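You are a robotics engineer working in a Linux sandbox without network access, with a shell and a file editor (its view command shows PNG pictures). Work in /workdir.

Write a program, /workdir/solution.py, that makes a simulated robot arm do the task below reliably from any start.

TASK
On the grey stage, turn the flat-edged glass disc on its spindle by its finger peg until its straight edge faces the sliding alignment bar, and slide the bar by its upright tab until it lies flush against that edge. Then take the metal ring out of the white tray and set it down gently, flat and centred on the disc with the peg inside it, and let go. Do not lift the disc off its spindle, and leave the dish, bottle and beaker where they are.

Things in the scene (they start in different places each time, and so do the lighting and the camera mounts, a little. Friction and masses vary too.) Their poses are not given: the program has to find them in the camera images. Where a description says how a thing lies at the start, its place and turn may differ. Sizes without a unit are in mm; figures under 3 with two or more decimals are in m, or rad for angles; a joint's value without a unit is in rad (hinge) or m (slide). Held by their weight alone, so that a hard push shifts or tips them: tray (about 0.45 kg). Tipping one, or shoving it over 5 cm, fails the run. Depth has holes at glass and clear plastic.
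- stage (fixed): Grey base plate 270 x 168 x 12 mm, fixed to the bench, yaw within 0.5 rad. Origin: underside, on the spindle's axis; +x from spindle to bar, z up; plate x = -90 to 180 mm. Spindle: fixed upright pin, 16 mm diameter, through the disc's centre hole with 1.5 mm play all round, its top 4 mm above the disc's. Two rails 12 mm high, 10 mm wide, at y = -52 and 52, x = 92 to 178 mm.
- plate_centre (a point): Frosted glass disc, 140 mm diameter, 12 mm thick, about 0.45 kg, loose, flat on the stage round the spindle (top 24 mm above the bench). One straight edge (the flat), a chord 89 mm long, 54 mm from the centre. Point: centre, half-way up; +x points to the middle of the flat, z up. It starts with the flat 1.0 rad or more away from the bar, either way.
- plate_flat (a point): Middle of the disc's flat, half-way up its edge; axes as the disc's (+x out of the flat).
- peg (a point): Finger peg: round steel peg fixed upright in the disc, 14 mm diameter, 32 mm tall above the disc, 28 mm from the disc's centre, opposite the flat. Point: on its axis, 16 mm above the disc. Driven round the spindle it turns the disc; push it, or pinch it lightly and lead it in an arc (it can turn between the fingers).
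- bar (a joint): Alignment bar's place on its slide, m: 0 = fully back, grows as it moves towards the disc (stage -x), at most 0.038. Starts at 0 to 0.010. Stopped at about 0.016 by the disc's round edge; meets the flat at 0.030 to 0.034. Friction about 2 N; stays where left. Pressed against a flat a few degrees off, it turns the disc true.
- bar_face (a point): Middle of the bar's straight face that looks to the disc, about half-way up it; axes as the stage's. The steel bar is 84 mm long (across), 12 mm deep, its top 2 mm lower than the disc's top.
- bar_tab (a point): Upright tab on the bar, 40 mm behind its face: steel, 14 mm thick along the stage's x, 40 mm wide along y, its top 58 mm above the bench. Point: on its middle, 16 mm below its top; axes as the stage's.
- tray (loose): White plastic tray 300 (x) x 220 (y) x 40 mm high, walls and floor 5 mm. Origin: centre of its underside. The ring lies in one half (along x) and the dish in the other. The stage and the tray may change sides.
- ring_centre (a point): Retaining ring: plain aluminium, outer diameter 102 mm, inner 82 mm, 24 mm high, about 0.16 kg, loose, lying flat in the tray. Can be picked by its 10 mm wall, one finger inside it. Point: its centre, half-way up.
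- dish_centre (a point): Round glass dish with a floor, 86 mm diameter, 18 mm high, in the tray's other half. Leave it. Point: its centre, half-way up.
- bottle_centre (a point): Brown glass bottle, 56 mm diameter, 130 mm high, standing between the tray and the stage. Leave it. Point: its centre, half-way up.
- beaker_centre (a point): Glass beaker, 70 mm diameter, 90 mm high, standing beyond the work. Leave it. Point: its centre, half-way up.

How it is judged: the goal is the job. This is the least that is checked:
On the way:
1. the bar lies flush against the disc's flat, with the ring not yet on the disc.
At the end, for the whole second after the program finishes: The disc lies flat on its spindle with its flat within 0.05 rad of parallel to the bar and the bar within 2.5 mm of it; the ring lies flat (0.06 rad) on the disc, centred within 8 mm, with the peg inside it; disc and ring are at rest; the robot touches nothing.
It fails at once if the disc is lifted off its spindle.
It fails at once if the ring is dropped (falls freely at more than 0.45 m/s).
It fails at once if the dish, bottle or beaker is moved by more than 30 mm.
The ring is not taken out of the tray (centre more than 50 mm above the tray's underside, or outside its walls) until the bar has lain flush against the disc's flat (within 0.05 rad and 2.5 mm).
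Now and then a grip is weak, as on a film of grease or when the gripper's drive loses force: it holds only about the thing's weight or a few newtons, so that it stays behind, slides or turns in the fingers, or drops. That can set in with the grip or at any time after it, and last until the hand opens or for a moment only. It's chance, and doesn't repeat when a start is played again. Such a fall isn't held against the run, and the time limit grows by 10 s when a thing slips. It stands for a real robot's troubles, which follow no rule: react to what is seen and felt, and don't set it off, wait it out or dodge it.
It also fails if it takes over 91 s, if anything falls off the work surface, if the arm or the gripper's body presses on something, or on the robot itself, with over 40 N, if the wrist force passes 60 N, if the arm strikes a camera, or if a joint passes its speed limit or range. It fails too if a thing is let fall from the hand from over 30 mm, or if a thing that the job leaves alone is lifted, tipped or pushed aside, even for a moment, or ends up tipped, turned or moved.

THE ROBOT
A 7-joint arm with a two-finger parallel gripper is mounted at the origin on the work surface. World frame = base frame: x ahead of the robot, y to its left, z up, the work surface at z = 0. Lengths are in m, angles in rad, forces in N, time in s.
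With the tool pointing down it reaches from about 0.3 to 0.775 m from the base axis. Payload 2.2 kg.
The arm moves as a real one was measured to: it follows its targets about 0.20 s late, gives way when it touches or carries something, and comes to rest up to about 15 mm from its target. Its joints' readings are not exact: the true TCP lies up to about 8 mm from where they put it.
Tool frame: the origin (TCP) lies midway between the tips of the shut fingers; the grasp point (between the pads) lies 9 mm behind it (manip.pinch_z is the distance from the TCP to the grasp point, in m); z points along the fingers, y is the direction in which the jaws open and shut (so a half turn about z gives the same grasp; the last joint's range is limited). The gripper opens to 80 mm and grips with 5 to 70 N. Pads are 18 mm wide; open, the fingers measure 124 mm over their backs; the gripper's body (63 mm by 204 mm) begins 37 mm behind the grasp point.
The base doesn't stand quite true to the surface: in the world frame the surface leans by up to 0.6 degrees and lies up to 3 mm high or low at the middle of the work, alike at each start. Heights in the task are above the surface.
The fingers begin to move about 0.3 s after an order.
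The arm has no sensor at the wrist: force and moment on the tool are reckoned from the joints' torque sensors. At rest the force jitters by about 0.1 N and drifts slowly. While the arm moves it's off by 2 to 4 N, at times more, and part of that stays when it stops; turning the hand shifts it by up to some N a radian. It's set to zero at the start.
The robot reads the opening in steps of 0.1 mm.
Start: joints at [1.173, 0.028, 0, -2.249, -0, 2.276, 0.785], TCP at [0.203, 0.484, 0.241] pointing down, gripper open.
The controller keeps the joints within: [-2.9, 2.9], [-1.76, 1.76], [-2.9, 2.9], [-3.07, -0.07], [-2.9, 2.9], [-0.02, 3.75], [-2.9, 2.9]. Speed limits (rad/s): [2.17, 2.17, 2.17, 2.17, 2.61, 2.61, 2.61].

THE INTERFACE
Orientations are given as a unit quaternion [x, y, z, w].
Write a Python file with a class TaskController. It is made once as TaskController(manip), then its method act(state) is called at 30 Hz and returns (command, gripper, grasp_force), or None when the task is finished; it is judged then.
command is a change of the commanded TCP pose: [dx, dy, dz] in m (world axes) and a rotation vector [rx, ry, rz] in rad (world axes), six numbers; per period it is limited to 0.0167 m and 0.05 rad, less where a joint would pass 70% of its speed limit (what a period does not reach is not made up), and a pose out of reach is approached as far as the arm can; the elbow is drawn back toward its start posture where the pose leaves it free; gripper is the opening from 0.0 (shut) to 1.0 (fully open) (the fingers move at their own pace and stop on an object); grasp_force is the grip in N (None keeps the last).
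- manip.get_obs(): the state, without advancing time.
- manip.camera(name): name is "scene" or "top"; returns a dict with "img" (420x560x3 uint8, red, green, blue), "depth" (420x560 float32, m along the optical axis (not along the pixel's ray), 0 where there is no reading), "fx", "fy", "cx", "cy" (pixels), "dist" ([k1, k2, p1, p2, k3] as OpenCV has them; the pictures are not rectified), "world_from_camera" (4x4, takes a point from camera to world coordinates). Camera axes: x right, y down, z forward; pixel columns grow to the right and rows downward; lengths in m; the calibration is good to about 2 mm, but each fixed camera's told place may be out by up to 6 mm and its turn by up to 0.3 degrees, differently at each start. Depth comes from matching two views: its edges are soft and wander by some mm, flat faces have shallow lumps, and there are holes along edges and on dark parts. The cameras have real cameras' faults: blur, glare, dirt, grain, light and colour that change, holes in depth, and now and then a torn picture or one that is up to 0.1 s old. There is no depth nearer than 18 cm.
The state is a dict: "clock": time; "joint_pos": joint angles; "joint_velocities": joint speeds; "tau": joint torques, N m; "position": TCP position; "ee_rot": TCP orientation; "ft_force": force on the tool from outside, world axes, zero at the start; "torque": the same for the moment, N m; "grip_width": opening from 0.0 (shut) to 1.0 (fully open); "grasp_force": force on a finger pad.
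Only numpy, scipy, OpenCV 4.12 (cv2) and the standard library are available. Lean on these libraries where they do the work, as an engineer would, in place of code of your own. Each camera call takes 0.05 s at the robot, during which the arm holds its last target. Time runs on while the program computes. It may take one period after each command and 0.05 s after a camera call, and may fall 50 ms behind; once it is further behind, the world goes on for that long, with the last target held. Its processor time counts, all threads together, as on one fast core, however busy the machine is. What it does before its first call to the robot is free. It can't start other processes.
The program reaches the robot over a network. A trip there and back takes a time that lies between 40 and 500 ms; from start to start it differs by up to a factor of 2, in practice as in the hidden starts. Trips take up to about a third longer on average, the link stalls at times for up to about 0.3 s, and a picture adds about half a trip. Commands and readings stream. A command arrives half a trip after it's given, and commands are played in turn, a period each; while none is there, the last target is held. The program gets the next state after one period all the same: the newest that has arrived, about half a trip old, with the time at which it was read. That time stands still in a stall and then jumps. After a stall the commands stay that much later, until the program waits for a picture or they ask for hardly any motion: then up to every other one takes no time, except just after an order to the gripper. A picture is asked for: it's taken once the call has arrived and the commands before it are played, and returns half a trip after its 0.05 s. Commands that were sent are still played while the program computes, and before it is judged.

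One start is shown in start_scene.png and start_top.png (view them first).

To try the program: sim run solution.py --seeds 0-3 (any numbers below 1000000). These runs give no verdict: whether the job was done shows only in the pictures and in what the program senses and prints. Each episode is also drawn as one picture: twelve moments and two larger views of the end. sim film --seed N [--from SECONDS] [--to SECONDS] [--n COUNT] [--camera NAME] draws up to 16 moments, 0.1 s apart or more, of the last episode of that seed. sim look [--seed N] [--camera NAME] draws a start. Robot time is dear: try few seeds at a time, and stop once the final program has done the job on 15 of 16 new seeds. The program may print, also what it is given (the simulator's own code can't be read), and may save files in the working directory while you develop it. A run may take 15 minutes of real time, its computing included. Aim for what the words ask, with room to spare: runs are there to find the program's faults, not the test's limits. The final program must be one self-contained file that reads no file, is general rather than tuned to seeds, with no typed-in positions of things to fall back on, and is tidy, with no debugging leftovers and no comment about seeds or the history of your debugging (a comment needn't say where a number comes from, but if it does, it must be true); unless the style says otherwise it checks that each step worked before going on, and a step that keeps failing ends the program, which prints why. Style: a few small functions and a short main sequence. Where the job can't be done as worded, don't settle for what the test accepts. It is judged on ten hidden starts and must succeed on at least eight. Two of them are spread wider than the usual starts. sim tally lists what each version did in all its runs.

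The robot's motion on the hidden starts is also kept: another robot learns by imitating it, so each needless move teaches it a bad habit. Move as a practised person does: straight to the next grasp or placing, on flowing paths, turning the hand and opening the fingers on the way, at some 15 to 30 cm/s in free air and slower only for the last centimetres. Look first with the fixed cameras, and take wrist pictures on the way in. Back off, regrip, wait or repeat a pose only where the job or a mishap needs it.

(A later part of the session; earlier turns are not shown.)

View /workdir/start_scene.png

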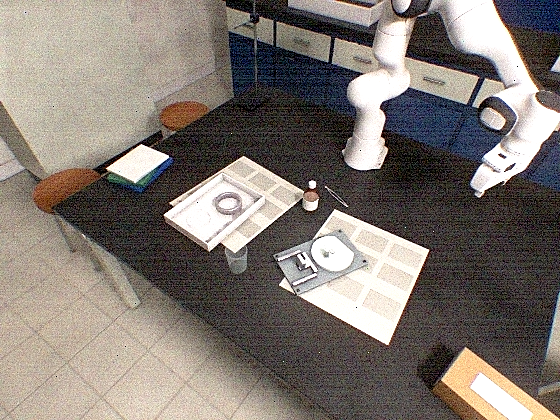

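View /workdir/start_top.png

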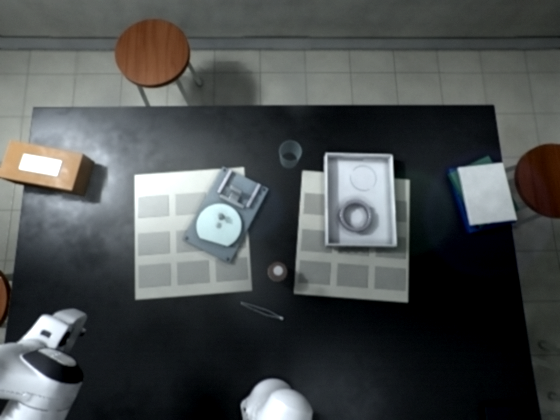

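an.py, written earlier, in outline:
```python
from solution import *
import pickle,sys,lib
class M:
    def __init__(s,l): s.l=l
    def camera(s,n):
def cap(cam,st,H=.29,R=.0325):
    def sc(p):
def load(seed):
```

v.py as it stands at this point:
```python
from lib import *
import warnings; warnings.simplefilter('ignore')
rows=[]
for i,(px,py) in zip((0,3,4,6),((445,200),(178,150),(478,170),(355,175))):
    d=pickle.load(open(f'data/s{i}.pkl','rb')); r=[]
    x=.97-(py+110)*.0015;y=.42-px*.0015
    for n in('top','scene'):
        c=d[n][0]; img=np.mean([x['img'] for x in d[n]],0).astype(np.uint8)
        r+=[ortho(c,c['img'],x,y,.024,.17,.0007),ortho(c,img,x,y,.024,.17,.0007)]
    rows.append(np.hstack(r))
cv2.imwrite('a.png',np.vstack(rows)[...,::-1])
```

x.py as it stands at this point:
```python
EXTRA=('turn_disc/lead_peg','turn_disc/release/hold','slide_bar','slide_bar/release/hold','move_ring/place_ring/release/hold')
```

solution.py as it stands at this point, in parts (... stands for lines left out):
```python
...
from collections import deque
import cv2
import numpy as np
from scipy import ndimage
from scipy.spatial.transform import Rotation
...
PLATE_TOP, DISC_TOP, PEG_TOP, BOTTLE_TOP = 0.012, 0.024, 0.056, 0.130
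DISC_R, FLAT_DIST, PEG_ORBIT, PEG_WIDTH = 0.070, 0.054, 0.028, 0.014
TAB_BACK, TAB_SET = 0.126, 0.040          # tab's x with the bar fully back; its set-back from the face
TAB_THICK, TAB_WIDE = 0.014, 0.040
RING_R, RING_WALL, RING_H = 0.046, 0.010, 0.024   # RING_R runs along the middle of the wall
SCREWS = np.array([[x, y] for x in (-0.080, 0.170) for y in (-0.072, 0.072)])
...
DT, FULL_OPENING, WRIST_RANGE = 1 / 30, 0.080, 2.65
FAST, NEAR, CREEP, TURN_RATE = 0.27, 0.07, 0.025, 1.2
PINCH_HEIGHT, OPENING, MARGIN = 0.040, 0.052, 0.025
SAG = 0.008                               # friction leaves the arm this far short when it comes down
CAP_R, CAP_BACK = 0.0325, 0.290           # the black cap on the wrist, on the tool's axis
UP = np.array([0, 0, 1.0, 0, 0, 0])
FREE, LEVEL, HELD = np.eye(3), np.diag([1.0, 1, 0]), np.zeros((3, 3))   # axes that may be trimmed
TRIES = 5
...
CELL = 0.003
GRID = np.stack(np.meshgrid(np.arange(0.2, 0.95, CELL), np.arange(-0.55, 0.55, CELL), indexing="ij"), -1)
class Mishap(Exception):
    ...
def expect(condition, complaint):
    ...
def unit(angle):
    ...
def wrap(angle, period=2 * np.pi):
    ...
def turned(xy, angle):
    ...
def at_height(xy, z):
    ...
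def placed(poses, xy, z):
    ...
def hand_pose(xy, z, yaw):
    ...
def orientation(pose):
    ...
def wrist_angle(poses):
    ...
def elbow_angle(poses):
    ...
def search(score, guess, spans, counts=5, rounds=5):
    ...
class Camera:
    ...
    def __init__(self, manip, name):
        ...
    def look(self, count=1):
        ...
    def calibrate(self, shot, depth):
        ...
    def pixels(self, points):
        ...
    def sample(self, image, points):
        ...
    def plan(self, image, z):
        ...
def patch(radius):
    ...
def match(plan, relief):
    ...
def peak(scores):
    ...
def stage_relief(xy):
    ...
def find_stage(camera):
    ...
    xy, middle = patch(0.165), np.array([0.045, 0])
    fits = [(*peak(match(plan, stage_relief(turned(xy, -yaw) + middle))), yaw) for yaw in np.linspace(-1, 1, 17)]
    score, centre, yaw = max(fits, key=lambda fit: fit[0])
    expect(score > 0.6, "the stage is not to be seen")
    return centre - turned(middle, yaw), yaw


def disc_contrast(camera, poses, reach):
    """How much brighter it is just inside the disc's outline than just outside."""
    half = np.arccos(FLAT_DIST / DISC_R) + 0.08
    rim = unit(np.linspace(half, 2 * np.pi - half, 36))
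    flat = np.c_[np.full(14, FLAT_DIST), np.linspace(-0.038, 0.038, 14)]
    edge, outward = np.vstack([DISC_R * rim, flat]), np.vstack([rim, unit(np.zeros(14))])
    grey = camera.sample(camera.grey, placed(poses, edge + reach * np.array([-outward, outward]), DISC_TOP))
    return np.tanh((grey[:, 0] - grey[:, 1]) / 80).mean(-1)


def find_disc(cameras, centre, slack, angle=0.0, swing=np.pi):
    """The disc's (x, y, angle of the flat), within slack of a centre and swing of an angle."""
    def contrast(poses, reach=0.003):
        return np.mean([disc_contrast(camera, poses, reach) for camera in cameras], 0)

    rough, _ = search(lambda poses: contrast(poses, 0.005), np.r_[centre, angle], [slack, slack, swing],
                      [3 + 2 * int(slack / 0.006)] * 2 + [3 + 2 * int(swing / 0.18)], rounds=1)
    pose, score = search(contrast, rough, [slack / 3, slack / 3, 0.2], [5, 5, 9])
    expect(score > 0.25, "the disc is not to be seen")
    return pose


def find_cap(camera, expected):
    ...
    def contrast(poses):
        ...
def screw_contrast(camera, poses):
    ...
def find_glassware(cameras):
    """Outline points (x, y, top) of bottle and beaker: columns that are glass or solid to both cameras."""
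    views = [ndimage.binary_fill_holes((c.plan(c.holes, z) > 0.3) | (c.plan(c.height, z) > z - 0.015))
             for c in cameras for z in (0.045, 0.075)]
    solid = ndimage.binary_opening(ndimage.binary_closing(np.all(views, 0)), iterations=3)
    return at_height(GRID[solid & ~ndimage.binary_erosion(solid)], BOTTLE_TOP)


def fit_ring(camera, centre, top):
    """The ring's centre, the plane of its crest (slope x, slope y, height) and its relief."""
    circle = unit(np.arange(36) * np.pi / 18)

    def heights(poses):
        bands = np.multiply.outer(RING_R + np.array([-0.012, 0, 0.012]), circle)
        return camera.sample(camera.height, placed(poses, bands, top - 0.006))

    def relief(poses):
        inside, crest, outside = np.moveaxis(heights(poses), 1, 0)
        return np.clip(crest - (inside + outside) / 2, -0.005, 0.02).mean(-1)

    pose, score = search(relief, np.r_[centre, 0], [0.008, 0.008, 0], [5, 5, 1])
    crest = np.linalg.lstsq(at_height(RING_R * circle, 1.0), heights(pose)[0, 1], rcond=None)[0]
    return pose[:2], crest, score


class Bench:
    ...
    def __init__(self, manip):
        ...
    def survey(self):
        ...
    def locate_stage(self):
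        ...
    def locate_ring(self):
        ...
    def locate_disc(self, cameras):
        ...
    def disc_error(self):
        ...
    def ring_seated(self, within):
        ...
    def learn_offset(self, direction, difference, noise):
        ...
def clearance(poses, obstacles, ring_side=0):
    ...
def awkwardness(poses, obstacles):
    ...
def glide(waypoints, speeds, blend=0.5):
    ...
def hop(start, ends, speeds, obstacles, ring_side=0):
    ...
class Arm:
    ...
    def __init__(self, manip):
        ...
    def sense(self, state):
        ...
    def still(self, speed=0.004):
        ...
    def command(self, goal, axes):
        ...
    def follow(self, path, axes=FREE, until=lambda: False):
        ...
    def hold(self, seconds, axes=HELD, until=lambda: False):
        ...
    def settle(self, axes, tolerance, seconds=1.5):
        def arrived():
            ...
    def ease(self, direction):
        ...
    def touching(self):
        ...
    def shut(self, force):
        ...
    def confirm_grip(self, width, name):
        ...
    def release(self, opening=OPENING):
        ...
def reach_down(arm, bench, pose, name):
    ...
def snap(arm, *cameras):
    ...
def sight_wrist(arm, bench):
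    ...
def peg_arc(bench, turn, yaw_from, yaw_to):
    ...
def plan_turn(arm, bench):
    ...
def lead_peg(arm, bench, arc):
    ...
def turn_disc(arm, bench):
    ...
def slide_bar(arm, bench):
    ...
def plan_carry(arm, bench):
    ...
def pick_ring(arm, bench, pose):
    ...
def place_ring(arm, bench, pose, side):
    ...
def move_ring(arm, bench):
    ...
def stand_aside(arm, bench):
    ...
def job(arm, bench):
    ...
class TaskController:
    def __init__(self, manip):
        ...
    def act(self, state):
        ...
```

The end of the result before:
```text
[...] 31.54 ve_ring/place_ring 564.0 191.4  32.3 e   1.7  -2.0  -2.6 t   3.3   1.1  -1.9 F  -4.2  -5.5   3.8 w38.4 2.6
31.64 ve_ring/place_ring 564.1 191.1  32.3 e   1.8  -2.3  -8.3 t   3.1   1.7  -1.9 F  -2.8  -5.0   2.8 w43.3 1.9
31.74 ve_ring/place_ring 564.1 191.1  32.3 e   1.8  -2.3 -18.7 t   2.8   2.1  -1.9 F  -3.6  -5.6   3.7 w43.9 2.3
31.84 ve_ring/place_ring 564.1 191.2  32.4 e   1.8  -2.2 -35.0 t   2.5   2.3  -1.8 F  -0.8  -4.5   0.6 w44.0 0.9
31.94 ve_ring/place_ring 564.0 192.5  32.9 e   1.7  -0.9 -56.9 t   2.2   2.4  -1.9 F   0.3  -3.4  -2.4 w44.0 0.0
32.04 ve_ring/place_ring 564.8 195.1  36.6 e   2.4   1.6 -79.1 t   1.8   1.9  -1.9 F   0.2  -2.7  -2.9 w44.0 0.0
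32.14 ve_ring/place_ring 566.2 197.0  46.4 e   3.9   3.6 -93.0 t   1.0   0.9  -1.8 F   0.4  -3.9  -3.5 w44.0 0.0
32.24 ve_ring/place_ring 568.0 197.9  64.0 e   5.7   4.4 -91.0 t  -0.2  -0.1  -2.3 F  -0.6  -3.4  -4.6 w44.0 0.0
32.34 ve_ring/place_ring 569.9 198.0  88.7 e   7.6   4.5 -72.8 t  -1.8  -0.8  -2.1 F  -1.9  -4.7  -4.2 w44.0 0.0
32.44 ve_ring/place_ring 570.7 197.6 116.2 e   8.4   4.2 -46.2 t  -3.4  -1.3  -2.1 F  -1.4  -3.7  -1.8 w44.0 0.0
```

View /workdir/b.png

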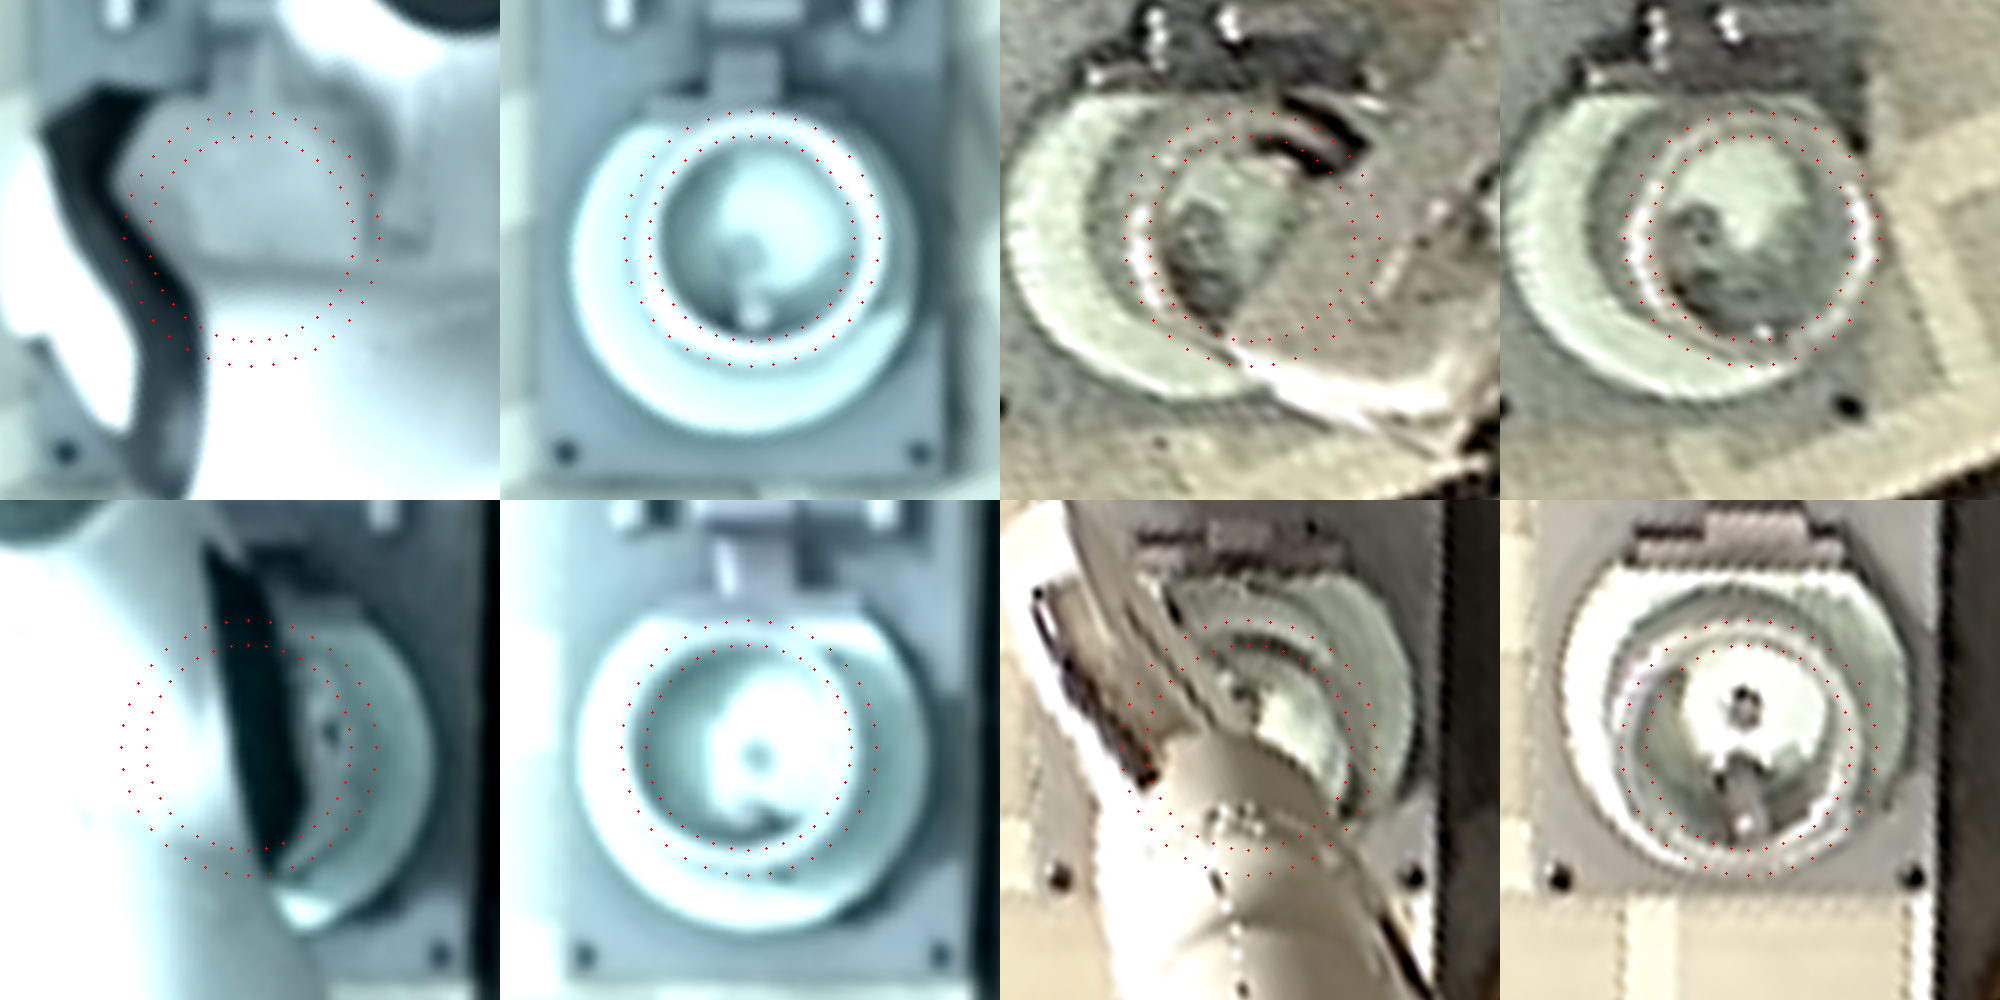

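```bash
cd /workdir; python3 - <<'E'
s=open('solution.py').read()
def rep(a,b,new):
    global s
    i=s.index(a); j=s.index(b,i); s=s[:i]+new+s[j:]
rep("def disc_contrast","def find_disc",'''def edge_steps(camera, poses, edge, outward, z, reach):
    """How much brighter it is just inside each point of an outline than just outside (-1 to 1)."""
    grey = camera.sample(camera.grey, placed(poses, edge + reach * np.array([-outward, outward]), z))
    return np.tanh((grey[:, 0] - grey[:, 1]) / 80)


def disc_contrast(camera, poses, reach):
    """The disc is brighter than the stage; where its side shows, either edge of that may be the sharp one."""
    half = np.arccos(FLAT_DIST / DISC_R) + 0.08
    rim = unit(np.linspace(half, 2 * np.pi - half, 36))
    flat = np.c_[np.full(16, FLAT_DIST), np.linspace(-0.040, 0.040, 16)]
    edge, outward = np.vstack([DISC_R * rim, flat]), np.vstack([rim, unit(np.zeros(16))])
    upper, lower = (edge_steps(camera, poses, edge, outward, z, reach) for z in (DISC_TOP, PLATE_TOP))
    side_shows = turned(outward, poses[:, 2:]) @ (camera.eye[:2] - poses[0, :2]) > 0
    return np.where(side_shows, np.maximum(upper, lower), upper).mean(-1)


''')
rep("def fit_ring","def fit_ring",'''def ring_contrast(camera, poses, base):
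    """How sharp the picture is along the ring's edges: both upper ones, and the lower ones where they show."""
    circle = unit(np.arange(48) * np.pi / 24)
    facing = circle @ (camera.eye[:2] - poses[0, :2]) > 0
    inner, outer = RING_R - RING_WALL / 2, RING_R + RING_WALL / 2
    edges = ((circle, inner, base + RING_H), (circle, outer, base + RING_H),
             (circle[~facing], inner, base), (circle[facing], outer, base))
    steps = np.hstack([edge_steps(camera, poses, radius * arc, arc, z, 0.002) for arc, radius, z in edges])
    return np.sqrt(abs(steps) + 0.05).mean(-1)


''')
open('solution.py','w').write(s)
E
cat > t4.py <<'E'
from an import *
np.set_printoptions(precision=1)
class M2:
    def __init__(s,d): s.d=d; s.i=0
    def camera(s,n): s.i+=1; return s.d[n][s.i%2]
def draw(c,img,p,z,ps):
    xy=p-np.stack(np.meshgrid(*[np.arange(-160,160)*.0005]*2,indexing='ij'),-1)
    o=cv2.remap(img,c.pixels(at_height(xy,z)).astype(np.float32),None,cv2.INTER_CUBIC)
    for R in(82,102):
        for a in unit(np.arange(24)*np.pi/12): cv2.circle(o,tuple(np.round(160+R*a).astype(int)),1,(255,0,0),-1)
    return o
def rfit(cs,c0,base): return search(lambda p:np.mean([ring_contrast(c,p,base) for c in cs],0),np.r_[c0,0],[.007,.007,0],[9,9,1])[0][:2]
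ims=[]
for i in range(8):
    d=pickle.load(open(f'data/s{i}.pkl','rb')); b=Bench(M2(d)); b.survey(); print(i,end=' ')
    for c in b.cameras:
        dd=find_disc([c],b.spindle,.004); sp,_=search(lambda p:screw_contrast(c,p),np.r_[b.spindle,b.yaw],[.005,.005,.02])
        dot,_=search(lambda p:-c.sample(c.grey,placed(p,.003*unit(np.arange(6.)),.027)).mean(-1),np.r_[b.spindle,0],[.003,.003,0],[5,5,1])
        print(c.name,round(dd[2],3),'scr',(sp-dd)[:2]*1e3,'dot',(dot-dd)[:2]*1e3,'ring',(rfit([c],b.ring[:2],.005)-b.ring[:2])*1e3,end=' | ')
    j=rfit(b.cameras,b.ring[:2],.005); print((j-b.ring[:2])*1e3)
    ims.append(np.hstack([draw(c,d[c.name][0]['img'],j,.029,0) for c in b.cameras]))
for seed in (0,2,3,4):
    log,pics,B,b=load(seed)
    for c in b.cameras: see(c,pics[-4:])
    j=rfit(b.cameras,b.spindle,.024)
    print(seed,*[turned(rfit(cs,b.spindle,.024)-b.spindle,-b.yaw)*1e3 for cs in([b.top],[b.scene],b.cameras)],end=' ')
    ims.append(np.hstack([draw(c,pics[-1-k][3]['img'],j,.048,0) for k,c in enumerate(b.cameras)]))
    for c in b.cameras: see(c,pics[-6:-4])
    print('hand up',turned(rfit([b.scene],b.spindle,.024)-b.spindle,-b.yaw)*1e3)
cv2.imwrite('a.png',np.vstack([np.hstack(ims[k:k+3]) for k in range(0,12,3)])[...,::-1])
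E
python3 t4.py
```

View /workdir/a.png

```text
0 top -2.094 scr [ 0.3 -0.4] dot [5.8 0.6] ring [-1.2 -1.1] | scene -2.116 scr [-0.7 -0.5] dot [0.1 0.6] ring [-3.1  0.5] | [-2.6  0.3]
1 top 2.846 scr [-2.5  1.5] dot [-1.  -5.9] ring [1.8 1.9] | scene 2.861 scr [-0.8 -0.4] dot [-0.8 -1.8] ring [2.6 0.5] | [2.4 0.5]
2 top 2.437 scr [0.5 0.4] dot [-0.8  0. ] ring [0.7 4.3] | scene 2.425 scr [-2.  -3.2] dot [ 2.7 -2.5] ring [-5.6 -4.9] | [-5.5 -4.9]
3 top 2.93 scr [ 0.8 -1.1] dot [ 0.2 -2.8] ring [-1.  -0.4] | scene 2.945 scr [ 0.  -0.6] dot [4.6 0.1] ring [3.  0.5] | [-0.3 -0.3]
4 top 2.375 scr [-0.3 -0.9] dot [-0.2 -1.6] ring [-1.5  0.1] | scene 2.434 scr [-0.3 -0.5] dot [ 4.8 -0.3] ring [-4.4  3. ] | [-3.5  2.3]
5 top 2.652 scr [-0.  -1.9] dot [-1.1 -4. ] ring [-3.6  1.6] | scene 2.655 scr [-0.3 -1. ] dot [ 5.8 -3. ] ring [2.5 0.1] | [ 1.1 -0.2]
6 top 0.92 scr [ 1.1 -0. ] dot [-0.1 -2.5] ring [ 7.9 -7.4] | scene 0.91 scr [ 0.3 -0.8] dot [ 2.4 -0.6] ring [-2.7  1.5] | [-2.3  1.6]
7 top 1.839 scr [-0.6 -3.4] dot [ 0.6 -5.4] ring [-1.4  1.3] | scene 1.798 scr [ 1.6 -0.7] dot [ 1.8 -0.7] ring [2.  2.8] | [1.  2.4]
0 [ 3.4 -4.6] [ 1.9 -1.3] [ 1.6 -1.8] hand up [ 2.1 -0.7]
2 [0.7 1. ] [ 3.1 -2. ] [ 2.3 -1.2] hand up [ 3. -2.]
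3 [-0.2  7.4] [1.6 7.1] [0.9 7.5] hand up [1.4 8.1]
4 [-1.2 -2.8] [-0.5 -6.4] [-0.5 -5.5] hand up [-0.7 -6.7]
```

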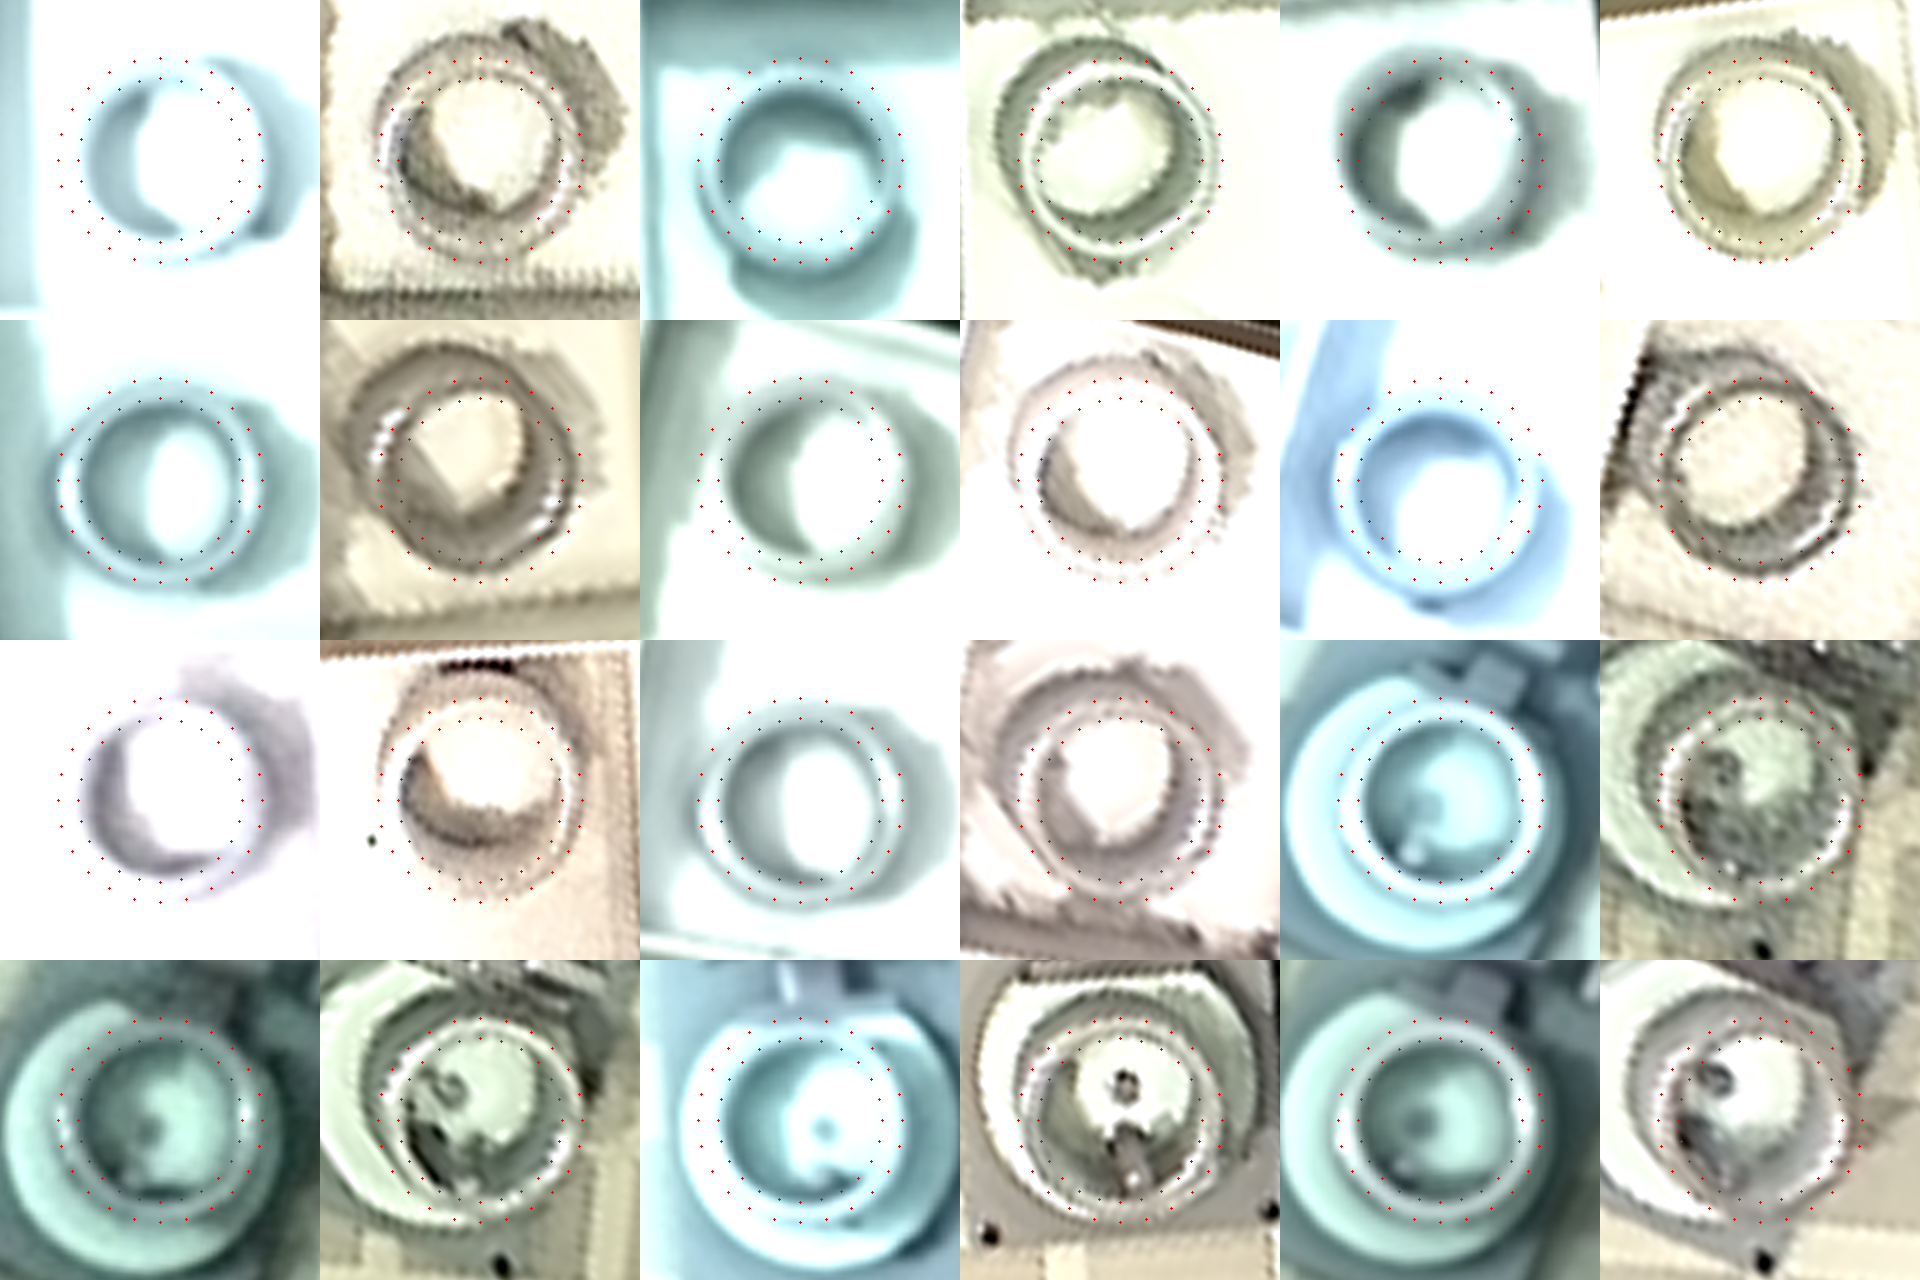

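```bash
cd /workdir; python3 - <<'E'
s=open('solution.py').read()
s=s.replace("@ (camera.eye[:2] - poses[0, :2]) > 0\n    return np.where","@ (camera.eye[:2] - poses[0, :2]) > 0.4 * camera.eye[2]\n    return np.where")
open('solution.py','w').write(s)
E
cat > t5.py <<'E'
from an import *
np.set_printoptions(precision=1)
def rfit(cs,c0,base): return search(lambda p:np.mean([ring_contrast(c,p,base) for c in cs],0),np.r_[c0,0],[.007,.007,0],[9,9,1])[0][:2]
for seed in sys.argv[1:]:
    log,pics,B,b=load(seed); S=lambda v:turned(v,-b.yaw)*1e3
    print('seed',seed,b.spindle*1e3,'yaw',round(b.yaw,2),'used offset (stage)',S(B['offset']+B['spindle']-b.spindle),'disc0',S(b.disc[:2]-b.spindle))
    for p in pics[4:-6]:
        st=p[2]; j=Rotation.from_quat(st['ee_rot']).apply([0,1,0])[:2]
        if p[1]=='scene' and st['grasp_force']>5 and abs(st['grip_width']*80-13.6)<.2:
            see(b.scene,[p]); d=find_disc([b.scene],b.spindle,.004); peg=d[:2]-.028*unit(d[2])
            print('  peg: centre',S(d[:2]-b.spindle),'ang',round(wrap(d[2]-b.yaw),3),'jaw',S(j)/100,'tcp-peg',S(st['position'][:2]-peg),'along jaw',round(j@(st['position'][:2]-peg)*1e3,1))
        if p[1]=='top':
            see(b.top,[p]); o,q,h=cap(b.top,st); o2,_,_=cap(b.top,st,.275); print('  cap',S(o),S(o2),round(q,2),round(h*1e3),'at',st['position']*1e3)
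    L=[l for l in log if l['tag']=='slide_bar/release/hold'][0]; print('  tab',S(L['position'][:2]-b.spindle)-[92.5,0])
    L=[l for l in log if l['tag']=='move_ring/place_ring'][0]; j=Rotation.from_quat(L['ee_rot']).apply([0,1,0])[:2]; j*=np.sign(j@(b.ring[:2]-L['position'][:2])); t=np.array([-j[1],j[0]])
    rt=rfit([b.top],b.ring[:2],.005) if 0 else b.ring[:2]
    e=L['position'][:2]+.046*j-rt; print('  pick: tcp-based centre minus seen',S(e),'tang',round(e@t*1e3,1),'t',S(t)/100,'z',round(L['position'][2]*1e3,1),'w',round(L['grip_width']*80,1))
    L=[l for l in log if l['tag']=='move_ring/place_ring/release/hold'][-1]; j=Rotation.from_quat(L['ee_rot']).apply([0,1,0])[:2]; j*=np.sign(j@(b.spindle-L['position'][:2])); t=np.array([-j[1],j[0]])
    for c in b.cameras: see(c,pics[-4:])
    r=rfit(b.cameras,b.spindle,.024); e=L['position'][:2]+.046*j-r
    print('  put: ring',S(r-b.spindle),'tcp-based minus seen',S(e),'jaw',S(j)/100,'along',round(e@j*1e3,1),'tang',round(e@t*1e3,1),'z',round(L['position'][2]*1e3,1))
E
python3 t5.py 0 2 3 4
```

```text
seed 0 [ 457.  -224.2] yaw -0.48 used offset (stage) [ 6.6 -2.9] disc0 [0.2 0. ]
  cap [2.  1.9] [-2.   3.5] 0.91 295 at [ 474.4 -199.7   38.6]
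  cap [1.9 2.1] [-2.1  3.7] 0.91 294 at [ 475.  -201.5   37.2]
  peg: centre [0.2 6.2] ang 0.816 jaw [10.  -0.5] tcp-peg [24.3 42.7] along jaw 22.4
  peg: centre [1.9 5.2] ang -0.082 jaw [ 0.2 10. ] tcp-peg [ 5.8 -5.4] along jaw -5.3
  cap [1.5 2.2] [-2.   4.4] 0.9 295 at [ 440.  -213.    36.7]
  peg: centre [2.  4.3] ang -0.06 jaw [ 0.1 10. ] tcp-peg [ 5.7 -4. ] along jaw -4.0
  cap [2.9 4. ] [-3.3  5.9] 0.74 264 at [ 567.6 -283.    40.4]
  cap [-0.5  2.9] [-5.4  5.1] 0.95 293 at [ 545.3 -271.    39.9]
  cap [-1.8  3.1] [-5.3 -2.1] 0.86 287 at [623.  168.5  14.5]
  cap [1.9 2.8] [-2.6  5.5] 0.92 295 at [ 481.  -274.5   28.2]
  tab [ 7.5 -0.2]
  pick: tcp-based centre minus seen [ 9.4 -2.1] tang 1.7 t [ -0.4 -10. ] z 14.0 w 10.2
  put: ring [ 2.2 -1.8] tcp-based minus seen [ 7.3 -2. ] jaw [-7.7  6.4] along -6.9 tang -3.1 z 28.2
seed 2 [ 461.5 -210.4] yaw -0.41 used offset (stage) [ 1.9 -8.6] disc0 [0.1 0. ]
  cap [-1.2 -5.5] [-5.8 -3. ] 0.89 100 at [ 484.9 -229.7   38. ]
  peg: centre [-0.3  3.8] ang -0.022 jaw [ -0. -10.] tcp-peg [ 3.5 -9.3] along jaw 9.3
  cap [-2.3 -5.4] [ -6.2 -10.2] 0.58 290 at [642.4 166.5  14.8]
  tab [ 2.3 -7.6]
  pick: tcp-based centre minus seen [ 5.8 -6. ] tang -8.2 t [-8.  6.] z 14.6 w 9.9
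  put: ring [ 3.1 -1.2] tcp-based minus seen [ 1.3 -7.9] jaw [ 0.3 10. ] along -7.8 tang -1.6 z 27.9
seed 3 [526.9 156.6] yaw 0.08 used offset (stage) [4.4 4.6] disc0 [0. 0.]
  cap [-0.4  3. ] [-4.6  0.7] 0.83 291 at [556.7 152.1  39.6]
  cap [-0.2  3.5] [-4.5  1.1] 0.82 290 at [556.6 153.   39.4]
  peg: centre [-0.2 -2.4] ang -2.379 jaw [3.3 9.4] tcp-peg [  9.3 -23. ] along jaw -18.5
  peg: centre [2.7 2.3] ang 0.13 jaw [  0. -10.] tcp-peg [4.8 2.2] along jaw -2.2
  peg: centre [2.3 1.6] ang 0.086 jaw [-1.  -9.9] tcp-peg [5.1 4.9] along jaw -5.4
  cap [-0.3  4.6] [-3.8  2. ] 0.87 293 at [505.2 162.4  36.8]
  peg: centre [0.8 1.6] ang -0.101 jaw [-1.4 -9.9] tcp-peg [5.9 3.2] along jaw -4.0
  cap [1.6 3.8] [-4.4  1.3] 0.53 290 at [650.3 173.4  38.2]
  cap [-0.3  3.8] [-4.9  1. ] 0.67 290 at [623.6 171.6  37.5]
  cap [0.1 3.4] [-2.5  7.9] 0.94 293 at [ 507.1 -265.7    9.9]
  cap [-0.4  3.2] [-5.   0.1] 0.86 290 at [563.6 193.9  32.3]
  tab [5.1 7. ]
  pick: tcp-based centre minus seen [5.8 3.4] tang -0.6 t [ 4.2 -9.1] z 9.8 w 8.8
  put: ring [1.  7.6] tcp-based minus seen [ 4.  -2.6] jaw [-7.7 -6.4] along -1.4 tang 4.5 z 32.6
seed 4 [ 514.3 -277.3] yaw -0.42 used offset (stage) [10.  -3.4] disc0 [-0.  -0.1]
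  cap [5.7 4.1] [0.2 6.9] 0.9 272 at [ 538.4 -297.2   35.6]
  peg: centre [0.7 1.9] ang -0.04 jaw [  0. -10.] tcp-peg [13.   0.8] along jaw -0.8
  cap [4.  6.8] [-0.3  2.9] 0.57 290 at [631.8  76.4  13.8]
  tab [10.9 -2.9]
  pick: tcp-based centre minus seen [13.9 -2. ] tang -13.7 t [-9.3  3.6] z 14.1 w 8.8
  put: ring [-0.2 -5.7] tcp-based minus seen [11.5  2.9] jaw [ 0.3 10. ] along 3.3 tang -11.4 z 28.0
```

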